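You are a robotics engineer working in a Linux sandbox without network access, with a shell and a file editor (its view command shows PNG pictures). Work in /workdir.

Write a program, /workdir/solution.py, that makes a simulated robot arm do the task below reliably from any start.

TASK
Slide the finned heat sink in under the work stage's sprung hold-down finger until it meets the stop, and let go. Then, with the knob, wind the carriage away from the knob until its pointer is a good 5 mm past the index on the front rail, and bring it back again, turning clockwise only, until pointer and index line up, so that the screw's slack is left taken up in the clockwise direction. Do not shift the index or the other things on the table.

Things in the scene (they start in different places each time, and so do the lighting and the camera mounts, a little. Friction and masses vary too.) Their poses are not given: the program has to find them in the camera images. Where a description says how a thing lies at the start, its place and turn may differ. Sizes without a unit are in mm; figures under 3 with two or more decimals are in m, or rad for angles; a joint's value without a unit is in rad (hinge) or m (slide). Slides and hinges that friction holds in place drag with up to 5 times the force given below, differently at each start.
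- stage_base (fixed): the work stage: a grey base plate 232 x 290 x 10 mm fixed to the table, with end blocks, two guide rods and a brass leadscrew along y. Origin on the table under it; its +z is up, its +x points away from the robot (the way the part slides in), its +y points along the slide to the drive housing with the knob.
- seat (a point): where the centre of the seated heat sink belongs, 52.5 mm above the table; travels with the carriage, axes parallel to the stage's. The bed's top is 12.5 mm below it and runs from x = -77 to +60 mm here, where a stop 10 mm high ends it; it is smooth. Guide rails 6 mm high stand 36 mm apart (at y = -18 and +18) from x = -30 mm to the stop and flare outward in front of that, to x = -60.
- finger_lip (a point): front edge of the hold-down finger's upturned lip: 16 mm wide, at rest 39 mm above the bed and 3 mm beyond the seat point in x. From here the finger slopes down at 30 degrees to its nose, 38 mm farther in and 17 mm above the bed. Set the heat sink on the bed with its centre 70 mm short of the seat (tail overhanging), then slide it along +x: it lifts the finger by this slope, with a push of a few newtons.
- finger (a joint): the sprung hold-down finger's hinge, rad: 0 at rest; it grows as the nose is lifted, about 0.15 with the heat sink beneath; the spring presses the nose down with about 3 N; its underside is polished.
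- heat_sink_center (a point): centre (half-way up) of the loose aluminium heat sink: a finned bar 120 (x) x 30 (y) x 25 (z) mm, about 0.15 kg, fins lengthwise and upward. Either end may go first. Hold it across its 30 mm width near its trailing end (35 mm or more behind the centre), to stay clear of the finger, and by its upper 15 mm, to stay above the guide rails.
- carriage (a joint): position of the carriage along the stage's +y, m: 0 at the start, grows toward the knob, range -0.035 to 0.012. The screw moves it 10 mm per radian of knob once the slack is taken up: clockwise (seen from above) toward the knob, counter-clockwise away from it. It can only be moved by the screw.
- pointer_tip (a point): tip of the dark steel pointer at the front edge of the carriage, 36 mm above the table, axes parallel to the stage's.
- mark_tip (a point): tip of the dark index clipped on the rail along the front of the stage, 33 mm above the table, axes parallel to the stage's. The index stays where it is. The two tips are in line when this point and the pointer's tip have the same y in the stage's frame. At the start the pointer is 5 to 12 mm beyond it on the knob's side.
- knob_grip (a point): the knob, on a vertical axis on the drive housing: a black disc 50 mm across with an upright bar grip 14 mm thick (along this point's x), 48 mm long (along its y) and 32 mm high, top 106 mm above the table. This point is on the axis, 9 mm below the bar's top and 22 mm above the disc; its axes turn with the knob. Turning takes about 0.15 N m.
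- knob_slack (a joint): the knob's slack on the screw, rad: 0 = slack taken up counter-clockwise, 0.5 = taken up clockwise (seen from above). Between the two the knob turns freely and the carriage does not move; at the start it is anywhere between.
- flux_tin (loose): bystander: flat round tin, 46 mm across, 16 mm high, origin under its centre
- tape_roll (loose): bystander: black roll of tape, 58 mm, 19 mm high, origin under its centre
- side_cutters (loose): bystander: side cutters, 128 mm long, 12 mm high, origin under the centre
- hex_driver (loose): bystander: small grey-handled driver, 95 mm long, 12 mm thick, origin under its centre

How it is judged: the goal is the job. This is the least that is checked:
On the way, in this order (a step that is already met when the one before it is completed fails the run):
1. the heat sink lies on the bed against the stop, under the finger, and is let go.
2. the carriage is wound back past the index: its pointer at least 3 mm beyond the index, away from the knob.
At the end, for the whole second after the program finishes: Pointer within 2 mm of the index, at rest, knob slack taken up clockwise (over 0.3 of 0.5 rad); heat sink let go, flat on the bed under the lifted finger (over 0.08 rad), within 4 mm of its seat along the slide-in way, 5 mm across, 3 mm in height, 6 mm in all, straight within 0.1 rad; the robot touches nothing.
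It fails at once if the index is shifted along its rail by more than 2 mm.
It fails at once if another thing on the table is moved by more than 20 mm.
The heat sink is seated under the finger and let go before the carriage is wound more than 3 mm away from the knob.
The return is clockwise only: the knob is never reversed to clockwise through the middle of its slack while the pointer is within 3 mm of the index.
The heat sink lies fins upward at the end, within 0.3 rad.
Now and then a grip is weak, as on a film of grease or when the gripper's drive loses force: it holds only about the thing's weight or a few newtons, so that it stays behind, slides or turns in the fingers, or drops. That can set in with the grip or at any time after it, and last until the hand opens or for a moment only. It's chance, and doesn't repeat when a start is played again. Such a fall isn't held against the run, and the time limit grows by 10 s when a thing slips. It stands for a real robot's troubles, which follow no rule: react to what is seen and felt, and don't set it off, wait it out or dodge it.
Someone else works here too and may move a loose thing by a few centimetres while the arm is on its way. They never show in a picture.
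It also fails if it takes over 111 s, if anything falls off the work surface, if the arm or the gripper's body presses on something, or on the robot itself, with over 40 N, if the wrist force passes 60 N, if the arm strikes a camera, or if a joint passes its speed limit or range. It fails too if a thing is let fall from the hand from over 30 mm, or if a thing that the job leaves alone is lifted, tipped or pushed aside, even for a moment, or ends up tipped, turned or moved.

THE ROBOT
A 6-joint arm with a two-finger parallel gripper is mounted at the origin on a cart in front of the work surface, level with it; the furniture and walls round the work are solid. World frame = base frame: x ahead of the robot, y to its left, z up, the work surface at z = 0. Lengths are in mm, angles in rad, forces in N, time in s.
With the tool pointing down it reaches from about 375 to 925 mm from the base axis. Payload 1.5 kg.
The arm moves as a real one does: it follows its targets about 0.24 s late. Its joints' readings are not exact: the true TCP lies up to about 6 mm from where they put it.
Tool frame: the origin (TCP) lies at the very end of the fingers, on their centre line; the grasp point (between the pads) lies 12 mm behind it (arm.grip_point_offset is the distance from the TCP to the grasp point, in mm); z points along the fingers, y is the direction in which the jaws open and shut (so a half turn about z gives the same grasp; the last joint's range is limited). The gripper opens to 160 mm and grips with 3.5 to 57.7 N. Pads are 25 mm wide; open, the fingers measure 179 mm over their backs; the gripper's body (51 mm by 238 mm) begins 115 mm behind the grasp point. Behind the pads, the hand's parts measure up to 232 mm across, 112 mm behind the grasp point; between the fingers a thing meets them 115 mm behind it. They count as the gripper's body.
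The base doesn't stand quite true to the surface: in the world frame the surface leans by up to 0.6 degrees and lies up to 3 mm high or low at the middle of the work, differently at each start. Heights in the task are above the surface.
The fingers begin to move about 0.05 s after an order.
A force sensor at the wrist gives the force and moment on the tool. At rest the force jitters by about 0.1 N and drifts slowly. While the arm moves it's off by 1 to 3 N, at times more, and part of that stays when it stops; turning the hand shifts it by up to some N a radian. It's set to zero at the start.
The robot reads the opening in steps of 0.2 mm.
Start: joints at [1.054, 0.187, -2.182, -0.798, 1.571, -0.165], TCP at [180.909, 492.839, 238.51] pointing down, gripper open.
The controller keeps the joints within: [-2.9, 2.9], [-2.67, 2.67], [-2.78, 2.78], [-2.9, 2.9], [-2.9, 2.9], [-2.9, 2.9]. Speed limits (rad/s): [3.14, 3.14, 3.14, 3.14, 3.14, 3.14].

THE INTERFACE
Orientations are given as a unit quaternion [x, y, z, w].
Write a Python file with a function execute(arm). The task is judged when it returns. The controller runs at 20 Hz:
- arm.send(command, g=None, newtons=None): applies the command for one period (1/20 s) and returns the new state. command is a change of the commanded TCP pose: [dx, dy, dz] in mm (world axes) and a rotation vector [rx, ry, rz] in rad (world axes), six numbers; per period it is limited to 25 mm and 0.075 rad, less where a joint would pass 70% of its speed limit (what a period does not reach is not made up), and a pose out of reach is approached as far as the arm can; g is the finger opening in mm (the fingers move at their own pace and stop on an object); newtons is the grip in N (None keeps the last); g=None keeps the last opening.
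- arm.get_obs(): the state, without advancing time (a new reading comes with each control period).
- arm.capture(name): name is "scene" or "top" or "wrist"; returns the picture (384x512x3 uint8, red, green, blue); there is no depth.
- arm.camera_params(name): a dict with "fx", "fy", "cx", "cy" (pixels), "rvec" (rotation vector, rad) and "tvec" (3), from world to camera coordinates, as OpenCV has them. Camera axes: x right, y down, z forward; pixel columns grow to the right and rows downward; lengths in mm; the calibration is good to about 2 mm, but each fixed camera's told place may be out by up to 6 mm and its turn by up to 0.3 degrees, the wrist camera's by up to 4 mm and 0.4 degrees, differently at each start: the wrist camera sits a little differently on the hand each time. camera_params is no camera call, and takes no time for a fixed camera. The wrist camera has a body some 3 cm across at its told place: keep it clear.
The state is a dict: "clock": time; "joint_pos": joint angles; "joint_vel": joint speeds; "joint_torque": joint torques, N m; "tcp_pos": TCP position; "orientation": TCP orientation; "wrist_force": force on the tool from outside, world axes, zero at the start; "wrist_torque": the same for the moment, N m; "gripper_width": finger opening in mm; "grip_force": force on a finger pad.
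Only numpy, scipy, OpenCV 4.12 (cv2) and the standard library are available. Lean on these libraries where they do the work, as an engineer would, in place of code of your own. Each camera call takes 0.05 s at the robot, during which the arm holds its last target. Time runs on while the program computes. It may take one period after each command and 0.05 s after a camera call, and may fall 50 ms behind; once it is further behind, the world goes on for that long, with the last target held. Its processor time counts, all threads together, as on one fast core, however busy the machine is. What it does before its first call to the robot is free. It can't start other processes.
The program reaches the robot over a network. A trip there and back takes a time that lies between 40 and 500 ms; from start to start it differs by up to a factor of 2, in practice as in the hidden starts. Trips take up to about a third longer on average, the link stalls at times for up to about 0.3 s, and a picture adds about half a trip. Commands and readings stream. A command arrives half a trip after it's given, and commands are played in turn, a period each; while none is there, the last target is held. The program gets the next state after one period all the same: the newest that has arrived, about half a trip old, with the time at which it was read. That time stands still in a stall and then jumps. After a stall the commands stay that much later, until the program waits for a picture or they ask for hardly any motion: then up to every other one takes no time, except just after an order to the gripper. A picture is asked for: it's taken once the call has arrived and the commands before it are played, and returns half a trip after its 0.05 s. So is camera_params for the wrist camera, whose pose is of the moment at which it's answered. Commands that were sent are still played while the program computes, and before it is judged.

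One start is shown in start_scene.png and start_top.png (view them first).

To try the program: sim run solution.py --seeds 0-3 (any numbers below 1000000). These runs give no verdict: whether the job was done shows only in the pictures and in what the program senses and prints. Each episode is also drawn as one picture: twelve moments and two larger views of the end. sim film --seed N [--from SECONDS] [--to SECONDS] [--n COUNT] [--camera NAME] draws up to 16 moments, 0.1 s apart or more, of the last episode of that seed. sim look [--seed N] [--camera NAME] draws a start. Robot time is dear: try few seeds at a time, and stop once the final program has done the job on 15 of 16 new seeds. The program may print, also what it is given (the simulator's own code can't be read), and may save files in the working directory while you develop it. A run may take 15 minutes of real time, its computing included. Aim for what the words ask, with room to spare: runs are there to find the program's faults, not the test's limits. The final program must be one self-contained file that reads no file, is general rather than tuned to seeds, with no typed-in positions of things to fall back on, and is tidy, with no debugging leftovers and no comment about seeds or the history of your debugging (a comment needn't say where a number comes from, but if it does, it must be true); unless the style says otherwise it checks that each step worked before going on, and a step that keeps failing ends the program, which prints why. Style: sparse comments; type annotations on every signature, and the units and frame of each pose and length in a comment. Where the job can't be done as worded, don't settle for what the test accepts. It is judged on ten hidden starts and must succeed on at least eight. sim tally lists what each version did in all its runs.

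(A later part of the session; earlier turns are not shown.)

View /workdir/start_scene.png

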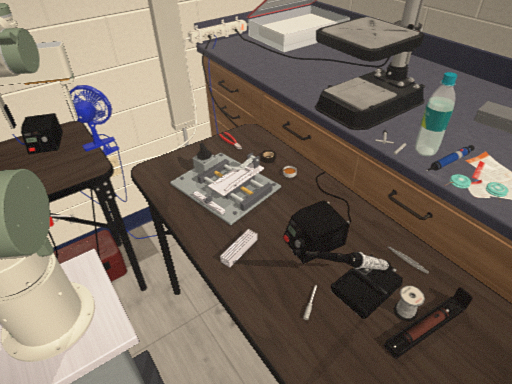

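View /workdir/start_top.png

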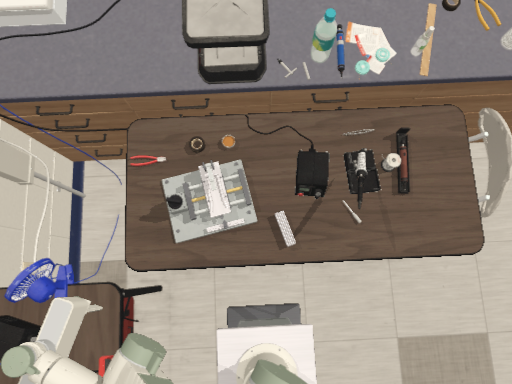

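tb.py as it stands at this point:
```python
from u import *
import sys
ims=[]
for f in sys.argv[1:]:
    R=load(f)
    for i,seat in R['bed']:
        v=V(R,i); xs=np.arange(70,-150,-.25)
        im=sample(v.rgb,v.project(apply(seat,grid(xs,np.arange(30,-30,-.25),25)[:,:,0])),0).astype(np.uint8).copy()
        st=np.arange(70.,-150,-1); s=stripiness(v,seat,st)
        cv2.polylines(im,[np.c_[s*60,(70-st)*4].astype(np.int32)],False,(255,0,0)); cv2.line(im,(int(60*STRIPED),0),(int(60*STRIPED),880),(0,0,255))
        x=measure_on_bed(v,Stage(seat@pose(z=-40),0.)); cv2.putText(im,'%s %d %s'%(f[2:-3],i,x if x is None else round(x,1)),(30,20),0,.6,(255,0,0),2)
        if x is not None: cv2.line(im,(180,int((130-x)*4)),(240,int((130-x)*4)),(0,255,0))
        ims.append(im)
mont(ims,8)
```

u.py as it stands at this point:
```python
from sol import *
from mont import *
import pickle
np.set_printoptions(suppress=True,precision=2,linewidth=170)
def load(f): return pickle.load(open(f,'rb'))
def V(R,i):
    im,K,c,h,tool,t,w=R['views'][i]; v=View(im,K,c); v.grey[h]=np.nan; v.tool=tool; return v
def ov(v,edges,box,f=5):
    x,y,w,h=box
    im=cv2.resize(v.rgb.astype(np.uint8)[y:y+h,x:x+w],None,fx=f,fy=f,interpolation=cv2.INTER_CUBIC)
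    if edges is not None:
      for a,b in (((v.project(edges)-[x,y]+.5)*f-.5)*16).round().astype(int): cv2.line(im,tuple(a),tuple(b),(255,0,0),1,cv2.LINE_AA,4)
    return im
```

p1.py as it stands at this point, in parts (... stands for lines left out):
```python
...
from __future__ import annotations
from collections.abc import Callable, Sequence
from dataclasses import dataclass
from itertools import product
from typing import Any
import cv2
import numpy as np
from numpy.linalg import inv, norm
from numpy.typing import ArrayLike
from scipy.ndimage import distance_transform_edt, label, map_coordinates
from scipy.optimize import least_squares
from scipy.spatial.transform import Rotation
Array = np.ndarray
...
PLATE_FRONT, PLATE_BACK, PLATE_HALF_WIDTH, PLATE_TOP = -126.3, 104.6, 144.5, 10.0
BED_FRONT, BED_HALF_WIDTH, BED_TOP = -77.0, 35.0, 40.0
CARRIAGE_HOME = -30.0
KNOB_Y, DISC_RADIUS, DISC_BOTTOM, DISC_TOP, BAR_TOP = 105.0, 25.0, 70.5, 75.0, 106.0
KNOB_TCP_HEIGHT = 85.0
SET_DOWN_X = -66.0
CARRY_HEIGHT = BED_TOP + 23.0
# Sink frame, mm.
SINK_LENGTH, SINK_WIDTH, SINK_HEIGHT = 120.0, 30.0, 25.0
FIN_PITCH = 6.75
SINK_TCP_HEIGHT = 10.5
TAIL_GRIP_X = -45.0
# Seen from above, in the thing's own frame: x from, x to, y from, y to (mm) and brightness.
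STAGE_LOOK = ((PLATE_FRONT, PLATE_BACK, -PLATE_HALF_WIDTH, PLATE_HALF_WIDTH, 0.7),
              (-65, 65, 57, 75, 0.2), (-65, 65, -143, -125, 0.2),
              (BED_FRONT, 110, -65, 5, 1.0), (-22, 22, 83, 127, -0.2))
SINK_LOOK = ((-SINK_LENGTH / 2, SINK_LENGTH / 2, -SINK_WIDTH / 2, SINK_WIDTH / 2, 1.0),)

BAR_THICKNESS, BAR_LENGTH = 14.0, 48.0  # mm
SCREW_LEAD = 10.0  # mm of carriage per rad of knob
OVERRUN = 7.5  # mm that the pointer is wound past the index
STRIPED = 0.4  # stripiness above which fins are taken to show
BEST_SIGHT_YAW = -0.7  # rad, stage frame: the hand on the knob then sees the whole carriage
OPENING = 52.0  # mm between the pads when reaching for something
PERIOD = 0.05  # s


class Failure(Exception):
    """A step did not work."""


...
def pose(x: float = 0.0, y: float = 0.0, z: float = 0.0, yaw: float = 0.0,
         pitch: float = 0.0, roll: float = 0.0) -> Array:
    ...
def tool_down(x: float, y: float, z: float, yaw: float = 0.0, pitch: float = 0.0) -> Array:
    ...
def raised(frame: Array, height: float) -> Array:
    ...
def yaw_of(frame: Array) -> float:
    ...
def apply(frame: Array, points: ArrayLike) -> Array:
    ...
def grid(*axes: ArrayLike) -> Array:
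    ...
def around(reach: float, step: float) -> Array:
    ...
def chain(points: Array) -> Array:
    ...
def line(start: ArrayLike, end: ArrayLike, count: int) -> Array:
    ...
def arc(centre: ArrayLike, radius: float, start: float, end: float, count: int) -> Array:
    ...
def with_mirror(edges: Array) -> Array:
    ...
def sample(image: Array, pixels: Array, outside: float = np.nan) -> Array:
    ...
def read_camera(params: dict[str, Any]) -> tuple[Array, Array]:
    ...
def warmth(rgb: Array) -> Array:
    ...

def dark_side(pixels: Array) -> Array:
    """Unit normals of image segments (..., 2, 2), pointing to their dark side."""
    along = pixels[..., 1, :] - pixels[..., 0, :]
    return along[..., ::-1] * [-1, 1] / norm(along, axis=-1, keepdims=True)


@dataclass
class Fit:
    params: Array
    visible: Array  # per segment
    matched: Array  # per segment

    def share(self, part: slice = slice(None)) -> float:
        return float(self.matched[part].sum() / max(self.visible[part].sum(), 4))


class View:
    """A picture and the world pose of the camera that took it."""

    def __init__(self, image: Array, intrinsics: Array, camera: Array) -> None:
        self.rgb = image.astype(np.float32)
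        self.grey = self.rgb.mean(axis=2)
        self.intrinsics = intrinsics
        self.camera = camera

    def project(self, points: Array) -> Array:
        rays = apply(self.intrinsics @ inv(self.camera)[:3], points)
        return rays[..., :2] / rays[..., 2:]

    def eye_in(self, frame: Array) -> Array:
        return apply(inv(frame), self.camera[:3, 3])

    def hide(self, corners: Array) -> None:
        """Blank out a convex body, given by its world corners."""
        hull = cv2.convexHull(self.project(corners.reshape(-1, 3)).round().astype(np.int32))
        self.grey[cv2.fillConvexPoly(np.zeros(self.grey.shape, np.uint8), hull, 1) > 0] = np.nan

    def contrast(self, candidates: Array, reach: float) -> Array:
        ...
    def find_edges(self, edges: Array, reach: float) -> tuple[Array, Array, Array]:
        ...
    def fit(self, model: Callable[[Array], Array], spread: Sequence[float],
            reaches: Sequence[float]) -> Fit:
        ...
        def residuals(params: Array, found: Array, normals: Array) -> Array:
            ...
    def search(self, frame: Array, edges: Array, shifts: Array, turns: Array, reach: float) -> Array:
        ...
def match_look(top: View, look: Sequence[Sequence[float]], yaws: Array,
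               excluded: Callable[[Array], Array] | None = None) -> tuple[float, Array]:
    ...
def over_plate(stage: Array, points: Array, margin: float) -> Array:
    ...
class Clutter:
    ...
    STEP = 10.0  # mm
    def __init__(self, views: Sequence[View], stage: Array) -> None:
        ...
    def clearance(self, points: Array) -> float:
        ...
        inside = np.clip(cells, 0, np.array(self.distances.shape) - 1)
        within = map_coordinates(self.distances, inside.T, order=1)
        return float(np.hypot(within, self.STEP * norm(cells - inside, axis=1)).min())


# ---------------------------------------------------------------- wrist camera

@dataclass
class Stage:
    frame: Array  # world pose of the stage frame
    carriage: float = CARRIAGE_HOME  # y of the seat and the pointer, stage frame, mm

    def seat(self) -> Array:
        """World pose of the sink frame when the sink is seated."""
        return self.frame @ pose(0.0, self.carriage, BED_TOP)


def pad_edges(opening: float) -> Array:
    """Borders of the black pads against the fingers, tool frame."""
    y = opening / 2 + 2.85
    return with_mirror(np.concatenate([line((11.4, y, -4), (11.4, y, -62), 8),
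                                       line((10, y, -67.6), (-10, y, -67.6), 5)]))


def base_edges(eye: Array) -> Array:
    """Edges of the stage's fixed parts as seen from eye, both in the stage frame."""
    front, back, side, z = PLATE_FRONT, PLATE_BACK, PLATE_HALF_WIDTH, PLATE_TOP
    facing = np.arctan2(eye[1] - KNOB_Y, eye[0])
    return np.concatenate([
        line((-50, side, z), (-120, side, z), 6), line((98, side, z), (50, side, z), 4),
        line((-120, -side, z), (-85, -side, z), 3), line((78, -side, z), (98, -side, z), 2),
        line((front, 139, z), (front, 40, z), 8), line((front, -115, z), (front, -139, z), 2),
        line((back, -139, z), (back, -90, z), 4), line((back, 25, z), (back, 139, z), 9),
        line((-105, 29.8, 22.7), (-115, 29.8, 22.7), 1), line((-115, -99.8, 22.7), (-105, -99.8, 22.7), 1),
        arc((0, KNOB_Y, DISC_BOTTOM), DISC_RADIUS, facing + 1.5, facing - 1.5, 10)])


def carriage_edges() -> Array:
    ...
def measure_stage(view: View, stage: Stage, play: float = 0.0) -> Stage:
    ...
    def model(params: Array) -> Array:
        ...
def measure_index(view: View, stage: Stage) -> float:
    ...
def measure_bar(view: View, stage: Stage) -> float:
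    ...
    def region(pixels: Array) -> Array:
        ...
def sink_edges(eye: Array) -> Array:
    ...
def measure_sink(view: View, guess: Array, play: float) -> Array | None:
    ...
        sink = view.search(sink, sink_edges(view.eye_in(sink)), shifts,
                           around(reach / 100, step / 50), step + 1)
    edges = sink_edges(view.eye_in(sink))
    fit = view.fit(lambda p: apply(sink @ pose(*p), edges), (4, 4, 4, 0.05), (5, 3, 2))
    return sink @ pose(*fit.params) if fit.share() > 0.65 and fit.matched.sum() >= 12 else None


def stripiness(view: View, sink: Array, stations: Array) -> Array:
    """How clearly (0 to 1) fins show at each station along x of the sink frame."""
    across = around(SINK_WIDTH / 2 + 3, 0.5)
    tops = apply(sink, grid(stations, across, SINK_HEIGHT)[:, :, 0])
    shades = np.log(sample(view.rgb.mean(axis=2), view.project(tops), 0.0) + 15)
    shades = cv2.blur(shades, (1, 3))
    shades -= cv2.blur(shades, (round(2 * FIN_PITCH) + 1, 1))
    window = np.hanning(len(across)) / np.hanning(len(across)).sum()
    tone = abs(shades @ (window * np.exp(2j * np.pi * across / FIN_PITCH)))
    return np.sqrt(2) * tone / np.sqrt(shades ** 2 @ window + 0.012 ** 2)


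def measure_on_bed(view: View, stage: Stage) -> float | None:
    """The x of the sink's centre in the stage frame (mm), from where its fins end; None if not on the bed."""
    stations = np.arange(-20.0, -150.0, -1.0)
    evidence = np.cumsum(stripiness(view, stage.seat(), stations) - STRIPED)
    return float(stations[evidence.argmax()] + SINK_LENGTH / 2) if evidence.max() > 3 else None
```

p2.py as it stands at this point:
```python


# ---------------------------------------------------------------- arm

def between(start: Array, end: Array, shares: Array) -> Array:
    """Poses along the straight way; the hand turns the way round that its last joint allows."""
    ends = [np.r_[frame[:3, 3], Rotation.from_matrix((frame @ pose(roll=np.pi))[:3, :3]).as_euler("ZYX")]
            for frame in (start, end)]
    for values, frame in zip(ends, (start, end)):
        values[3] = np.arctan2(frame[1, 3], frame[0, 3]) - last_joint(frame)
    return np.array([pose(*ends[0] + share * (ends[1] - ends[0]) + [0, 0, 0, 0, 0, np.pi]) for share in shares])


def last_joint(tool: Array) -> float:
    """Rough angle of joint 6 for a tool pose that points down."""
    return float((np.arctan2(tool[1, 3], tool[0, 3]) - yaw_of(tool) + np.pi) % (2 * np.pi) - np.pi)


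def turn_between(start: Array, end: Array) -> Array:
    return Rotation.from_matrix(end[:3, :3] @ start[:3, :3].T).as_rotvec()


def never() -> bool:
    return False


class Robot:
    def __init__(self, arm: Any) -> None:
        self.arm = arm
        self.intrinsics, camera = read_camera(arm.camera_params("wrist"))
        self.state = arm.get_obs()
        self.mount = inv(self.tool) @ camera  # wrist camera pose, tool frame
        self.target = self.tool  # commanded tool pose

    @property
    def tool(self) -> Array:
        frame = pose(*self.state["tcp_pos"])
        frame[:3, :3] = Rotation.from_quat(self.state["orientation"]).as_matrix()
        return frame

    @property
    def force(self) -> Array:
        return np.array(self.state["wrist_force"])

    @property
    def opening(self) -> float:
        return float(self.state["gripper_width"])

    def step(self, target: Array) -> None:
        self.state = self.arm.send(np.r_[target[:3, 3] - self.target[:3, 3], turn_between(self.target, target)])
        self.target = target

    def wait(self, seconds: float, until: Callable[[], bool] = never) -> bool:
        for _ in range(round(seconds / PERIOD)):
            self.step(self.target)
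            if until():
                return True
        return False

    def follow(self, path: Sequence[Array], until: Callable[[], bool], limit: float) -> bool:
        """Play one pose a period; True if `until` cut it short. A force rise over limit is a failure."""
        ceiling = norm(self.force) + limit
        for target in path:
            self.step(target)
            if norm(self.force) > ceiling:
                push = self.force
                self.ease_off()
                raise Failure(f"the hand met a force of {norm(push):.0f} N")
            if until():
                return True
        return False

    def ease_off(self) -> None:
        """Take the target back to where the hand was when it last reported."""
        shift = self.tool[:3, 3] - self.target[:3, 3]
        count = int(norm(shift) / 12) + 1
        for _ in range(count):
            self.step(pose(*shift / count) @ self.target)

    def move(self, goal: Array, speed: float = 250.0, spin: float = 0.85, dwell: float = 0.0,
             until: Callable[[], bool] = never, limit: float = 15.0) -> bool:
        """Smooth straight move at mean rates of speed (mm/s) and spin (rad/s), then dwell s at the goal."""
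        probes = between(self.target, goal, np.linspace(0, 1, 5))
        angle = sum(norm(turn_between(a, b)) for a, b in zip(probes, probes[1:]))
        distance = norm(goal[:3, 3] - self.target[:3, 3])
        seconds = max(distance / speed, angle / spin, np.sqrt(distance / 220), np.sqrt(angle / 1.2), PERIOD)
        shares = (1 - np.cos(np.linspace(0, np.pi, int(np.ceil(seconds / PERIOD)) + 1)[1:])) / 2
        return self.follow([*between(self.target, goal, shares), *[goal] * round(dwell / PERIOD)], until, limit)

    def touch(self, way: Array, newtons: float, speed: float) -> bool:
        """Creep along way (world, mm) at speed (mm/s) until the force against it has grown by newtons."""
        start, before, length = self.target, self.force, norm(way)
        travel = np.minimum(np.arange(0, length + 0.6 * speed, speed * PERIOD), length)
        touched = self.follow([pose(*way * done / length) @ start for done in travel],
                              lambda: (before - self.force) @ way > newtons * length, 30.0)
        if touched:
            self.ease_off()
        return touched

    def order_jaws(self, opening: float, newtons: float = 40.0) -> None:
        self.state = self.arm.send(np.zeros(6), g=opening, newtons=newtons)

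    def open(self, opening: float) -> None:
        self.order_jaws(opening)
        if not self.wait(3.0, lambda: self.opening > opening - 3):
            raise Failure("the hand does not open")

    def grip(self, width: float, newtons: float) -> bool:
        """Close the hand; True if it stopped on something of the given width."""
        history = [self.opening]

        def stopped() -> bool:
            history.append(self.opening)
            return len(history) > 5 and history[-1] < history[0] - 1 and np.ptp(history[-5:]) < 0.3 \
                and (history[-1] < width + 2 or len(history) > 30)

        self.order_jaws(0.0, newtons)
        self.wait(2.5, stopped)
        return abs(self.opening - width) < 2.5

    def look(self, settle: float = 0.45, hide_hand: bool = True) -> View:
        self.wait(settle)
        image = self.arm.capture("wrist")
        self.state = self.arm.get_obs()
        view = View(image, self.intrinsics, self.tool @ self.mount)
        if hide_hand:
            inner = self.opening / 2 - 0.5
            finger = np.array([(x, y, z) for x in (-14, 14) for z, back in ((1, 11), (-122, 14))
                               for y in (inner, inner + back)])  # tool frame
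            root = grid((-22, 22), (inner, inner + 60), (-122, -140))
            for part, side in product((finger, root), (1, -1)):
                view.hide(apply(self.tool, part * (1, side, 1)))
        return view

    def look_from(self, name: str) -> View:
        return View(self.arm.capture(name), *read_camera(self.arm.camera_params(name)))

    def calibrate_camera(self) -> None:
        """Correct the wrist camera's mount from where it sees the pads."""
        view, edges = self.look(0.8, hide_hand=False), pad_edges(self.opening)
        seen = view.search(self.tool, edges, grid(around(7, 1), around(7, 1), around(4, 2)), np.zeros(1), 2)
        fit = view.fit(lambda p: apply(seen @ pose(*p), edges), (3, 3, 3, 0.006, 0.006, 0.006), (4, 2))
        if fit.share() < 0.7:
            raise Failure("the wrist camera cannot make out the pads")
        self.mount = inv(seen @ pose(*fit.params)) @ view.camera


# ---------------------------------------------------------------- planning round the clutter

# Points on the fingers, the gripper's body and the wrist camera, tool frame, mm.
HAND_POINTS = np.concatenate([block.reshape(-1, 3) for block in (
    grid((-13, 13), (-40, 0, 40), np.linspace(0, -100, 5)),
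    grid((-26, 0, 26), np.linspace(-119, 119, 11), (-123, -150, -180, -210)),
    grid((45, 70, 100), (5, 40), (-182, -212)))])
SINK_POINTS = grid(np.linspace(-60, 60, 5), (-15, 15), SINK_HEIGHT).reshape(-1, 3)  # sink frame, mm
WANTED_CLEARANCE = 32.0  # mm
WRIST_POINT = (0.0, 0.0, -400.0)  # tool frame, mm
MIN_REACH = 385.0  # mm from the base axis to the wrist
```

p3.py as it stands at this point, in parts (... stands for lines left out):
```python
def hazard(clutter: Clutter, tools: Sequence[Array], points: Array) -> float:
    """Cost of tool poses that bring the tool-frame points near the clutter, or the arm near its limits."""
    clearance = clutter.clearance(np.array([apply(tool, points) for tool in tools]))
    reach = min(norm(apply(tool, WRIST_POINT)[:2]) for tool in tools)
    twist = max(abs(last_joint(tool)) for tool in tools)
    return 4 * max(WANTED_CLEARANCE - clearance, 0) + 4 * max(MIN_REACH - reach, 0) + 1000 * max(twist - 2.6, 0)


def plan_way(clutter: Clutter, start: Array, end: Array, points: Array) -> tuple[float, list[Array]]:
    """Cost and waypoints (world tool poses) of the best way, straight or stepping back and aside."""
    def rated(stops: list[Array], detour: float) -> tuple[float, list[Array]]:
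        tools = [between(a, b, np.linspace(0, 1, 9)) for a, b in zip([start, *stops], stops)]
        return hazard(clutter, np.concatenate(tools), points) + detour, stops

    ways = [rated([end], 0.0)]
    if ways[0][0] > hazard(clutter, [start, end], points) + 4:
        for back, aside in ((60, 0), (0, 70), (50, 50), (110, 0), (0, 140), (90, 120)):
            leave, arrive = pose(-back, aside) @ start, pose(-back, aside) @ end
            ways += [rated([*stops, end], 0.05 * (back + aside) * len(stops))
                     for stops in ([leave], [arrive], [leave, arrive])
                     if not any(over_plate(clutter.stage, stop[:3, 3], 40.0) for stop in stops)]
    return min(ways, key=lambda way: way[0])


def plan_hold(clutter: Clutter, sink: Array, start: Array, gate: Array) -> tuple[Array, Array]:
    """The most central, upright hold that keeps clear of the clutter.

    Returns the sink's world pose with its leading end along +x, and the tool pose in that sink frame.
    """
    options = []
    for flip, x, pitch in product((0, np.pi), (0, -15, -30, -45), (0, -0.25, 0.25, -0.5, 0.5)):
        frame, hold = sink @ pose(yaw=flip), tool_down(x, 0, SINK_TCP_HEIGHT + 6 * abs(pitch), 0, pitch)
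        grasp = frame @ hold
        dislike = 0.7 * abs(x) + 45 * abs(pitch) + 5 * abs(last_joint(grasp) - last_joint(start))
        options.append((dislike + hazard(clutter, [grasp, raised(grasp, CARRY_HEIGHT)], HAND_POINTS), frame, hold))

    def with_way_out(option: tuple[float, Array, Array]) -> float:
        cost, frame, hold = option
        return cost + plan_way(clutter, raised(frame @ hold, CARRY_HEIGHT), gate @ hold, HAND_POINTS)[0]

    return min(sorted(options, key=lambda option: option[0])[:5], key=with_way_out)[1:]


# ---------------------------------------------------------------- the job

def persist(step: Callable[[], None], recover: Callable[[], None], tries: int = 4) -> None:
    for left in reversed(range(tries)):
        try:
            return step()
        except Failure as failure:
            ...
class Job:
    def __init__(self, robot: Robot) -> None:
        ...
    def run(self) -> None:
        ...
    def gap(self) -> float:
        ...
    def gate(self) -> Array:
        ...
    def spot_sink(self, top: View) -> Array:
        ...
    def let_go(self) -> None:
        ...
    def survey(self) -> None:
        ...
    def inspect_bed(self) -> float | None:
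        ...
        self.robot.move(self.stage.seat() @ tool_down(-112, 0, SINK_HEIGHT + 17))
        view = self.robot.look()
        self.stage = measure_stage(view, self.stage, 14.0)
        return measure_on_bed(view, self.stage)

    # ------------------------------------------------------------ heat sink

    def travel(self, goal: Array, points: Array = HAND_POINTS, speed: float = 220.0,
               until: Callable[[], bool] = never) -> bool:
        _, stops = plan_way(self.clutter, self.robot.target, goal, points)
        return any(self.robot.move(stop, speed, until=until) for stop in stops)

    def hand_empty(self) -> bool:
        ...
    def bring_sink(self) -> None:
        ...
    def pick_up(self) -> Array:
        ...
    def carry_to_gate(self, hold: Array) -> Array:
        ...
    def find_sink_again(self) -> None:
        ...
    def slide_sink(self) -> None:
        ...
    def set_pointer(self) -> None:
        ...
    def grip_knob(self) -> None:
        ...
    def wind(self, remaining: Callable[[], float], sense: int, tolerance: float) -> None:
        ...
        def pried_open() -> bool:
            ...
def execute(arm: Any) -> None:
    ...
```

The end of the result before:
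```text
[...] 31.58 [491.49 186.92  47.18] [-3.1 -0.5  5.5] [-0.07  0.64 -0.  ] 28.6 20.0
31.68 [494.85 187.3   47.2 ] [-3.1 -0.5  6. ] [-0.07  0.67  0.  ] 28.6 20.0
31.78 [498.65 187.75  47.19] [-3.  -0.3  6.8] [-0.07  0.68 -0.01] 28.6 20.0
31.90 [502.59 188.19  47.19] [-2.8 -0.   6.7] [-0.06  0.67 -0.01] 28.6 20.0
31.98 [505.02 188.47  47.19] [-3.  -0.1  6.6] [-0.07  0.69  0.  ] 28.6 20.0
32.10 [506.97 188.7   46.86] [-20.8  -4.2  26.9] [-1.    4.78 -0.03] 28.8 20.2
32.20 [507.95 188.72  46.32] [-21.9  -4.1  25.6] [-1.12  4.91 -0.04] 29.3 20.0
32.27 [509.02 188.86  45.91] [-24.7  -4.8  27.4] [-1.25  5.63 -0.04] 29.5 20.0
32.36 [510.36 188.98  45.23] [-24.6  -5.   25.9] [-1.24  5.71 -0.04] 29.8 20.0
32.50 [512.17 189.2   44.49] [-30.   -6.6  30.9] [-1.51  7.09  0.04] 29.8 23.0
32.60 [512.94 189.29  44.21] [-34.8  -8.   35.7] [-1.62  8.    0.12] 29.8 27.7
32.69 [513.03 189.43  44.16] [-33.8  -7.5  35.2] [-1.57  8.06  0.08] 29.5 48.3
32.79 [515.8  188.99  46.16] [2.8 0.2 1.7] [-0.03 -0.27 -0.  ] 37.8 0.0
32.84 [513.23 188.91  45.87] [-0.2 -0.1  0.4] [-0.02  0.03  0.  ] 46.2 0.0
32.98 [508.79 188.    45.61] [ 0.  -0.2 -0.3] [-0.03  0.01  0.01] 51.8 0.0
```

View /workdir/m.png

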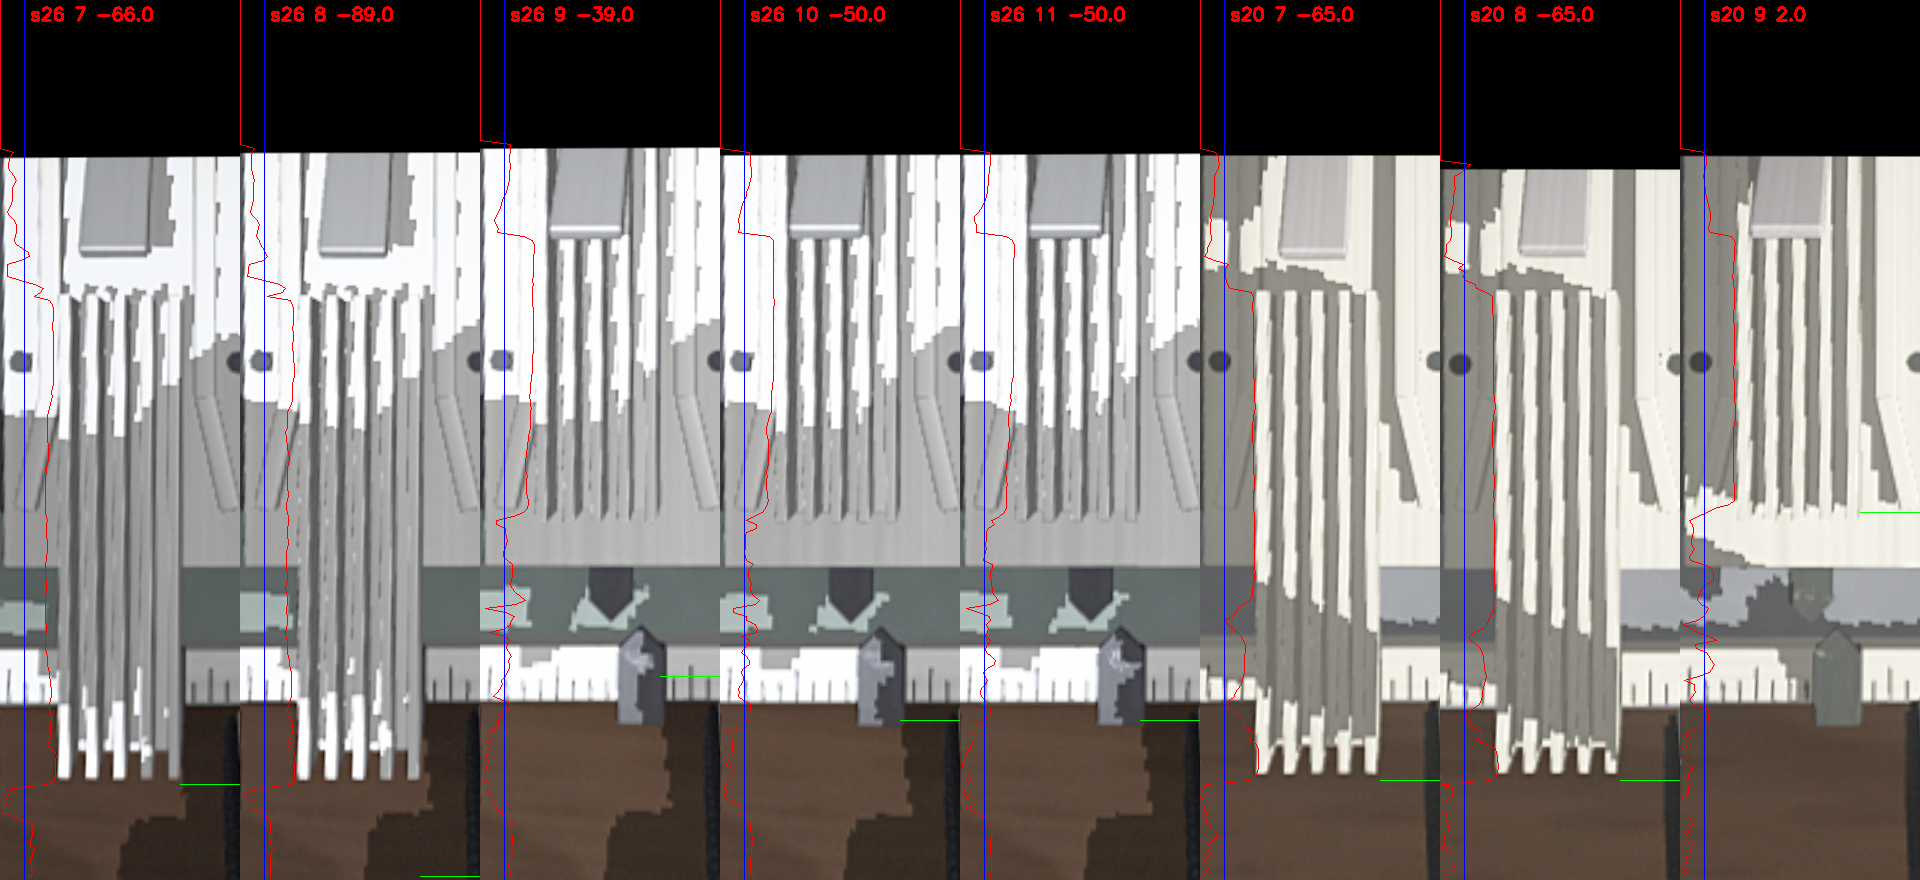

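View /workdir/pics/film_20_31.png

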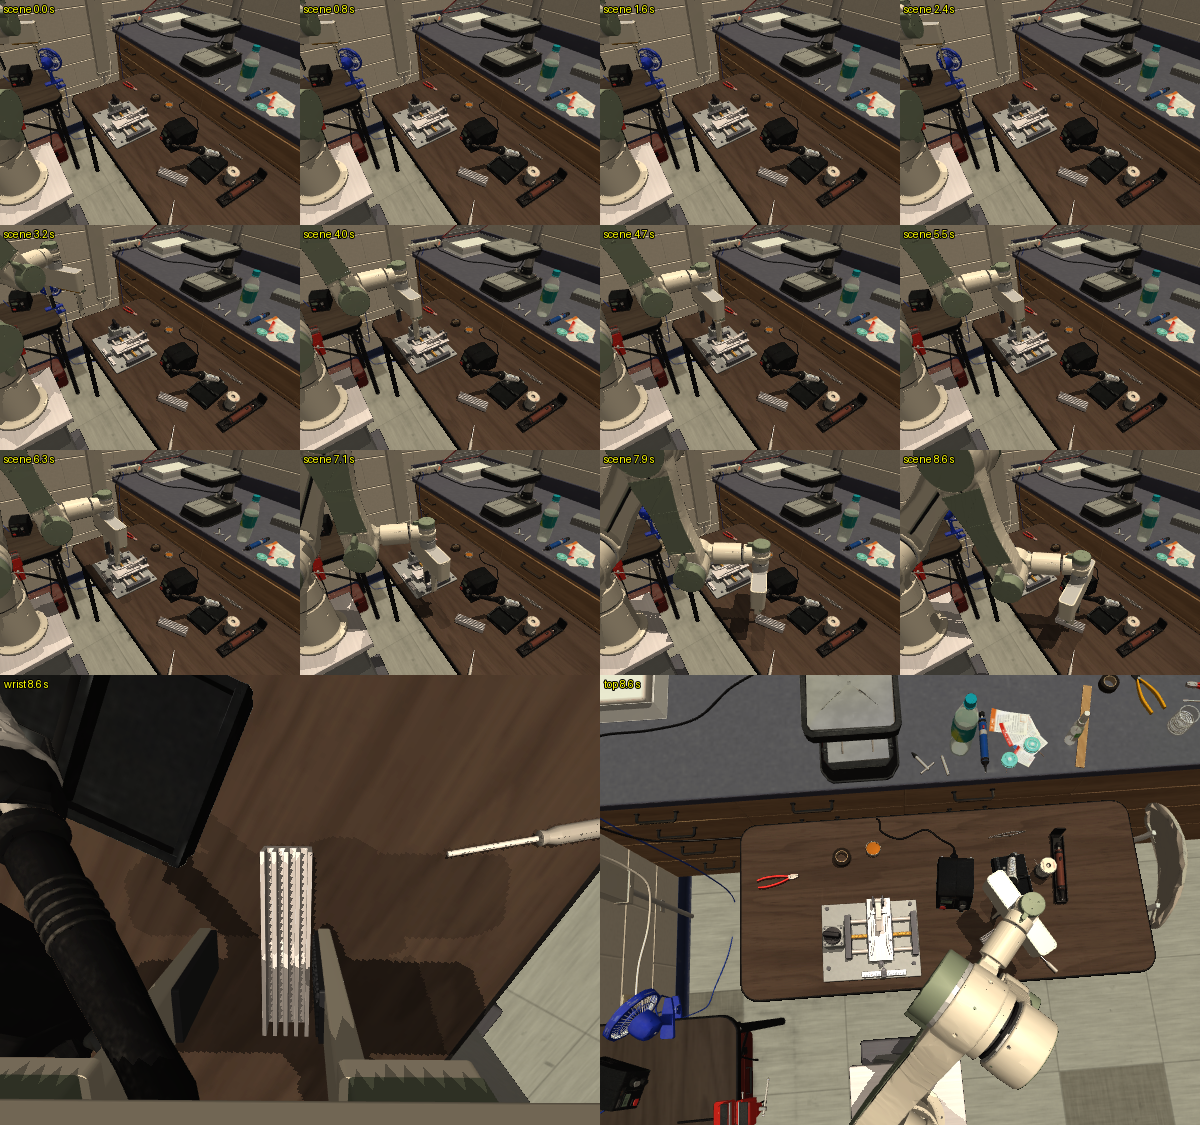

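```bash
cd /workdir; python3 - <<'E'
s=open('p1.py').read()
s=s[:s.index("def stripiness")]+'''def stripiness(view: View, sink: Array, stations: Array) -> Array:
    """How clearly (0 to 1) fins show on both sides of the middle, at each x of the sink frame."""
    across = np.linspace(-FIN_PITCH, FIN_PITCH, 24, endpoint=False)
    purities = []
    for middle in (-FIN_PITCH + 1, FIN_PITCH - 1):
        tops = apply(sink, grid(stations, middle + across, SINK_HEIGHT)[:, :, 0])
        shades = cv2.blur(np.log(sample(view.rgb.mean(axis=2), view.project(tops), 0.0) + 15), (1, 3))
        tone = abs(np.fft.rfft(shades, axis=1)[:, 2]) / len(across)
        purities.append(np.sqrt(2) * tone / np.hypot(shades.std(axis=1), 0.008))
    return np.minimum(*purities)


def measure_on_bed(view: View, stage: Stage) -> float | None:
    """The x of the sink's centre in the stage frame (mm), from where its fins end; None if not on the bed."""
    stations = np.arange(-12.0, BED_FRONT - SINK_LENGTH / 2, -1.0)
    evidence = stripiness(view, stage.seat(), stations) - STRIPED
    if (evidence > 0).sum() < 20:
        return None
    return min(float(stations[np.cumsum(evidence).argmax()] + SINK_LENGTH / 2 + 1), 0.0)
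'''
s=s.replace("STRIPED = 0.4 ","STRIPED = 0.45 ").replace("TAIL_GRIP_X = -45.0","TAIL_GRIP_X, TAIL_TCP_HEIGHT = -46.0, 12.5")
open('p1.py','w').write(s)

s=open('p2.py').read()
a=s.index("# Points on the fingers"); b=s.index("SINK_POINTS =")
s=s[:a]+'''# Points on the gripper's body, the wrist and its camera, tool frame, mm.
BODY_POINTS = np.concatenate([block.reshape(-1, 3) for block in (
    grid((-26, 0, 26), np.linspace(-119, 119, 11), (-123, -150, -180, -210)),
    grid((-35, 35), (-35, 35), (-240, -270)),
    grid((45, 70, 100), (5, 40), (-182, -212)))])
'''+s[b:]
s=s.replace("MIN_REACH = 385.0","MIN_REACH = 395.0").replace("WANTED_CLEARANCE = 32.0  # mm","WANTED_CLEARANCE, LEAST_CLEARANCE = 35.0, 10.0  # mm")
open('p2.py','w').write(s)

s=open('p3.py').read()
s='''@dataclass
class Hold:
    tool: Array  # tool pose, sink frame
    width: float  # mm between the pads: the sink's width, or its length when held end to end

    @property
    def opening(self) -> float:
        return self.width + OPENING - SINK_WIDTH


def hand_points(opening: float) -> Array:
    """Points on the whole hand, tool frame, mm."""
    fingers = grid((-13, 13), (-opening / 2 - 10, opening / 2 + 10), np.linspace(0, -100, 5))
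    return np.concatenate([BODY_POINTS, fingers.reshape(-1, 3)])


def hazard(clutter: Clutter, tools: Sequence[Array], points: Array) -> float:
    """Cost of tool poses that bring the tool-frame points near the clutter, or the arm near its limits."""
    clearance = clutter.clearance(np.array([apply(tool, points) for tool in tools]))
    reach = min(norm(apply(tool, WRIST_POINT)[:2]) for tool in tools)
    if clearance < LEAST_CLEARANCE or max(abs(last_joint(tool)) for tool in tools) > 2.7:
        return np.inf
    return 0.4 * max(WANTED_CLEARANCE - clearance, 0) ** 2 + 0.4 * max(MIN_REACH - reach, 0) ** 2


'''+s[s.index("def plan_way"):]
a=s.index("def plan_hold"); b=s.index("# ---------------------------------------------------------------- the job")
s=s[:a]+'''def plan_hold(clutter: Clutter, sink: Array, start: Array, gate: Array) -> tuple[Array, Hold]:
    """The most central, upright hold that keeps clear of the clutter, end to end if need be.

    Also returns the sink's world pose, turned so that the end that is to lead lies along +x.
    """
    options = []
    grips = [(x, 0.0, SINK_WIDTH) for x in (0, -15, -30, -45)] + [(0, -np.pi / 2, SINK_LENGTH)]
    for flip, (x, yaw, width), pitch in product((0, np.pi), grips, around(0.6, 0.2)):
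        frame = sink @ pose(yaw=flip)
        hold = Hold(tool_down(x, 0, SINK_TCP_HEIGHT + 6 * abs(pitch), yaw, pitch), width)
        grasp = frame @ hold.tool
        cost = 0.8 * abs(x) + 40 * abs(pitch) + 55 * abs(yaw) + 6 * abs(last_joint(grasp) - last_joint(start))
        lift = [raised(grasp, height) for height in np.linspace(0, CARRY_HEIGHT, 3)]
        options.append((cost + hazard(clutter, lift, hand_points(hold.opening)), frame, hold))
    least, best = np.inf, None
    for cost, frame, hold in sorted(options, key=lambda option: option[0])[:8]:
        if cost < least:
            above = raised(frame @ hold.tool, HOVER)
            cost += 0.5 * plan_way(clutter, above, gate @ hold.tool, hand_points(hold.opening))[0]
        if cost < least:
            least, best = cost, (frame, hold)
    if best is None:
        raise Failure("no grip on the heat sink keeps clear of the equipment")
    return best


'''+s[b:]
open('p3.py','w').write(s)
s=open('p1.py').read().replace("PERIOD = 0.05","HOVER = 32.0  # mm above a grip at which the hand stops to look\nPERIOD = 0.05"); open('p1.py','w').write(s)
E
cat p1.py p2.py p3.py | sed 's/points: Array = HAND_POINTS/points: Array = None/' > sol.py; python3 tb.py d/s26.pk d/s20.pk
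cat > tp.py <<'E'
from u import *
import time
# reference shape: hull carved with the close wrist views too
s=pickle.load(open('d/e1.pk','rb'))[0]
G=grid(np.arange(450,760,4),np.arange(-520,-100,4),np.arange(30,260,4)); occ=np.ones(G.shape[:3],bool)
for i in (0,1,17,18,19):
    v=View(s[i][1],*read_camera(s[i][2])); sm=cv2.GaussianBlur(v.rgb,(0,0),.7)
    m=np.float32(warmth(sm)<.12) if i>1 else cv2.dilate(np.float32((warmth(sm)<.13)&(sm[...,0]<85)),np.ones((5,5)))
    occ&=sample(cv2.dilate(m,np.ones((3,3))),v.project(G),1.)>.3
P=np.concatenate([G[occ&(G[...,0]>560)&(G[...,1]>-260)],np.linspace((498,-314,181),(621,-349,98),40)]); print('station top',P[:-40,2].max(),P[:-40].min(0))
from scipy.spatial import cKDTree
T1=cKDTree(P[:-40][P[:-40,2]<125]);T2=cKDTree(P[-40:])
rng=np.random.default_rng(0); out=[]
for f,st in (('s31',pose(518,71)),('s26',pose(573,225,0,.1)),('s20',pose(594,196)),('s1',pose(564,191,0,.23))):
    R=load('d/%s.pk'%f); cl=Clutter([V(R,0),V(R,1)],st); gate=st@pose(-74,-190,63)
    for k in range(70):
        sk=pose(rng.uniform(380,530),rng.uniform(-380,-130),0,rng.uniform(0,3.14))
        if k==0: sk=pose(509,-329,0,-1.07)
        if apply(sk,SINK_POINTS)[:,0].max()>565 or over_plate(st,apply(sk,SINK_POINTS),15).any(): continue
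        t=time.process_time(); start=gate@tool_down(0,0,30)
        try: fr,h=plan_hold(cl,sk,start,gate)
        except Failure: print(f,'none',sk[:2,3],yaw_of(sk)); continue
        hp=hand_points(h.opening); g=fr@h.tool
        c1,w1=plan_way(cl,start,raised(g,32),hp); c2,w2=plan_way(cl,raised(g,63),gate@h.tool,np.concatenate([hand_points(h.width),apply(inv(h.tool),SINK_POINTS)])); t=time.process_time()-t
        W=[start,*w1,g,raised(g,63),*w2]; pts=np.concatenate([apply(T,hp) for a,b in zip(W,W[1:]) for T in between(a,b,np.linspace(0,1,30))])
        d=min(T1.query(pts)[0].min(),T2.query(pts)[0].min()-8); pit=-np.arcsin(h.tool[2,0])
        out.append((d,h.width>50,h.tool[0,3],abs(pit),t,len(w1),len(w2)))
        if d<14 or k==0 or max(c1,c2)>150: print(f,sk[:2,3],round(yaw_of(sk),2),'d',round(d),h.width,h.tool[0,3],round(pit,1),np.array([c1,c2]),len(w1),len(w2))
o=np.array(out); print(len(o),'min d',o[:,0].min(),'endwise',o[:,1].mean(),'offset',(o[:,2]<0).mean(),'pitch',(o[:,3]>.1).mean(),'t',o[:,4].max())
E
OMP_NUM_THREADS=1 python3 tp.py
```

View /workdir/m.png

```text
station top 258.0 [ 562. -256.   30.]
s31 [ 509. -329.] -1.07 d 30 120.0 0.0 -0.6 [  63.53 3520.54] 2 1
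s31 [ 508.61 -371.6 ] 2.29 d 29 120.0 0.0 -0.6 [ 143.52 3377.63] 2 1
s31 [ 472.31 -284.08] 3.13 d 18 30.0 0.0 0.2 [664.97  12.02] 3 3
s31 [ 483.27 -282.77] 0.42 d 19 30.0 0.0 0.4 [672.47 145.2 ] 3 3
s31 [ 433.67 -237.12] 1.01 d 9 30.0 0.0 0.6 [ 67.1  123.95] 2 3
s31 [ 469.15 -295.52] 1.23 d 32 120.0 0.0 -0.4 [162.04 239.81] 2 1
s31 [ 513.54 -323.21] 1.96 d 30 120.0 0.0 -0.6 [  35.24 3218.17] 2 1
s31 [ 499.45 -322.34] 0.16 d 12 30.0 0.0 0.4 [716.02 139.04] 3 3
s31 [ 467.05 -305.33] 2.11 d 10 120.0 0.0 0.4 [522.59 192.84] 2 2
s31 [ 454.61 -247.67] 2.47 d 46 30.0 -30.0 -0.2 [ 12.46 637.85] 1 1
s31 [ 503.36 -260.  ] 0.73 d 17 30.0 -15.0 -0.6 [  150.94 10322.59] 2 2
s31 [ 460.84 -269.31] 2.92 d 24 30.0 -30.0 -0.2 [191.62 666.69] 2 1
s31 [ 493.69 -251.81] 2.92 d 37 30.0 -15.0 -0.4 [ 251.75 3765.28] 1 2
s31 [ 464.33 -315.28] 0.76 d 27 30.0 -45.0 -0.2 [  30.59 1195.02] 2 2
s31 [ 501.46 -239.88] 0.91 d 10 30.0 -30.0 -0.6 [  241.17 12109.81] 2 1
s31 [ 523.86 -287.65] 1.74 d -7 120.0 0.0 0.4 [914.28 198.34] 3 3
s31 [ 503.41 -276.15] 2.61 d 37 30.0 -30.0 -0.4 [ 155.19 4957.59] 1 1
s31 [ 477.89 -311.54] 2.21 d 8 120.0 0.0 0.4 [248.5  193.34] 2 3
s31 [ 388.92 -284.81] 1.35 d 11 30.0 0.0 0.4 [32.52 29.44] 2 3
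s31 none [ 512.2  -252.32] 1.0810885952217013
s31 [ 512.01 -176.92] 2.1 d 41 30.0 -45.0 -0.0 [  0.   173.23] 1 2
s31 [ 480.51 -201.35] 0.52 d 5 30.0 0.0 0.6 [716.5  617.22] 3 3
s31 [ 466.75 -331.47] 1.65 d 25 120.0 0.0 0.2 [311.29  27.81] 2 3
s31 [ 458.52 -357.77] 3.08 d 22 30.0 0.0 0.2 [374.52  11.  ] 2 3
s31 [ 465.71 -378.4 ] 2.43 d 18 30.0 -45.0 -0.2 [  41.31 1264.39] 2 1
s31 [ 466.65 -229.44] 3.02 d 36 30.0 -45.0 -0.0 [161.02 155.14] 1 1
s26 none [ 509. -329.] -1.07
s26 [ 488.88 -358.06] 1.24 d 11 120.0 0.0 -0.4 [121.13 198.68] 2 2
s26 [ 494.89 -151.17] 0.4 d 13 120.0 0.0 -0.6 [197.96 104.47] 2 1
s26 [ 475.11 -255.86] 0.51 d 10 30.0 0.0 0.4 [74.49 56.34] 3 3
s26 [ 481.06 -300.5 ] 2.23 d 30 120.0 0.0 0.6 [153.09  72.72] 2 3
s26 [ 501.22 -257.79] 3.1 d 31 30.0 -45.0 -0.4 [ 143.63 3483.7 ] 1 2
s26 none [ 505.25 -284.55] 1.022213234556212
s26 [ 529.1 -184.7] 1.52 d 18 120.0 0.0 -0.6 [897.98    inf] 2 1
s26 [ 486.26 -182.71] 2.51 d 69 30.0 -15.0 -0.2 [  0.   453.79] 1 2
s26 [ 428.34 -180.84] 0.71 d 23 30.0 0.0 0.6 [129.87 535.95] 2 3
s26 [ 434.35 -275.64] 1.7 d 27 120.0 0.0 0.4 [1175.94   76.23] 3 2
s26 [ 491.66 -167.03] 0.44 d 13 120.0 0.0 -0.6 [250.85 192.46] 2 1
s26 [ 485.57 -174.72] 3.08 d 32 30.0 -15.0 -0.2 [1.25  inf] 1 1
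s26 [ 485.24 -306.52] 2.41 d 38 30.0 -30.0 -0.4 [  80.44 2123.3 ] 1 2
s26 [ 465.6  -356.54] 1.23 d 32 120.0 0.0 -0.4 [ 39.88 212.61] 2 1
s26 [ 391.06 -260.96] 1.35 d 12 30.0 0.0 0.6 [50.54 30.42] 3 3
s26 [ 486.72 -237.74] 2.59 d 40 30.0 -45.0 -0.2 [180.65 565.23] 1 2
s26 [ 492.96 -270.19] 1.85 d 9 120.0 0.0 0.4 [150.73  79.76] 3 3
s26 [ 484.42 -298.  ] 0.55 d 7 30.0 -15.0 0.6 [218.4  574.23] 3 3
s26 [ 481.22 -289.29] 1.04 d 32 120.0 0.0 -0.6 [1488.82 3251.31] 1 2
s26 [ 521.55 -330.18] 1.61 d -4 120.0 0.0 0.6 [   inf 112.54] 1 3
s26 [ 498.39 -240.79] 0.7 d 5 30.0 -30.0 -0.6 [162.85    inf] 2 1
s26 [ 463.66 -376.96] 2.24 d -2 120.0 0.0 0.6 [  inf 43.63] 1 3
s26 [ 503.27 -233.75] 1.5 d 26 120.0 0.0 -0.6 [ 797.42 2907.78] 1 1
s26 [ 488.86 -359.3 ] 1.11 d 4 120.0 0.0 -0.4 [222.79 386.  ] 2 2
s26 [ 505.54 -190.6 ] 2.17 d 51 30.0 -30.0 -0.2 [  0.   174.68] 1 2
s26 [ 492.23 -358.33] 1.34 d 12 120.0 0.0 -0.4 [ 92.1  166.64] 2 2
s26 none [ 513.27 -222.13] 1.1189846756224344
s20 [ 509. -329.] -1.07 d -6 120.0 0.0 0.6 [   inf 109.96] 1 3
s20 [ 480.79 -189.88] 0.34 d 11 30.0 -45.0 -0.2 [12.3  99.41] 2 1
s20 [ 471.  -332.1] 0.37 d 13 30.0 0.0 0.2 [66.27 95.6 ] 3 3
s20 [ 468.79 -294.92] 0.95 d 6 30.0 -15.0 0.6 [183.91 142.75] 2 3
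s20 [ 487.59 -258.87] 3.14 d 4 30.0 0.0 0.2 [ 68.4  145.31] 3 2
s20 [ 510.26 -301.  ] 1.6 d 12 120.0 0.0 0.6 [909.36 232.97] 3 3
s20 [ 469.16 -199.41] 0.46 d 11 30.0 -45.0 -0.2 [24.94 76.15] 2 1
s20 [ 514.99 -268.04] 1.28 d 15 120.0 0.0 -0.6 [ 601.08 2188.31] 1 2
s20 none [ 519.03 -275.71] 1.211615915558661
s20 [ 499.34 -232.87] 0.41 d 3 30.0 -45.0 -0.2 [ 97.27 312.64] 2 2
s20 [ 436.62 -202.88] 0.73 d 13 30.0 0.0 0.6 [42.44 55.89] 2 3
s20 [ 492.49 -339.01] 2.16 d -3 120.0 0.0 0.6 [  inf 23.29] 1 3
s1 [ 509. -329.] -1.07 d 20 120.0 0.0 -0.6 [ 338.09 2056.17] 2 1
s1 [ 493.47 -350.72] 0.78 d 11 30.0 -30.0 -0.4 [136.15 652.4 ] 2 2
s1 [ 500.95 -267.24] 2.75 d 37 30.0 -30.0 -0.4 [ 219.78 1945.74] 2 2
s1 [ 403.02 -323.59] 1.42 d 11 30.0 0.0 0.2 [24.99 30.01] 3 3
s1 none [ 507.78 -217.45] 0.861009844833438
s1 [ 493.39 -271.14] 3.09 d 0 30.0 0.0 0.2 [119.68 187.55] 3 3
s1 [ 487.73 -280.38] 1.57 d 6 120.0 0.0 0.2 [ 75.69 107.76] 3 3
s1 [ 464.24 -230.66] 2.7 d 53 30.0 -45.0 -0.2 [  0.45 190.98] 1 1
s1 [ 398.66 -225.94] 0.85 d 11 30.0 -15.0 -0.2 [4.26 9.92] 2 2
s1 [ 508.17 -346.8 ] 1.62 d -1 120.0 0.0 0.4 [   inf 115.13] 1 3
s1 [ 489.62 -238.47] 3.07 d 25 30.0 -30.0 -0.4 [ 168.46 1975.66] 1 2
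s1 [ 464.86 -218.5 ] 0.63 d 7 30.0 -45.0 -0.2 [18.03  4.71] 2 2
s1 [ 506.89 -345.84] 2.35 d 18 30.0 -30.0 -0.4 [ 189.48 2619.32] 2 2
s1 [ 502.16 -357.58] 2.87 d 21 30.0 -45.0 -0.2 [24.51   inf] 3 1
s1 [ 496.2  -330.78] 0.93 d 10 120.0 0.0 -0.4 [186.76 248.69] 2 2
s1 [ 468.85 -328.24] 1.92 d 11 120.0 0.0 0.2 [137.67  37.19] 3 3
s1 none [ 521.11 -292.05] 1.3537571684824357
s1 [ 493.85 -361.15] 1.19 d 3 120.0 0.0 -0.4 [133.28 258.33] 2 2
s1 [ 512.46 -236.12] 1.33 d 23 120.0 0.0 -0.6 [1077.87 1855.41] 1 1
235 min d -6.856119570789311 endwise 0.22127659574468084 offset 0.3148936170212766 pitch 0.7361702127659574 t 0.18172367000000023
```

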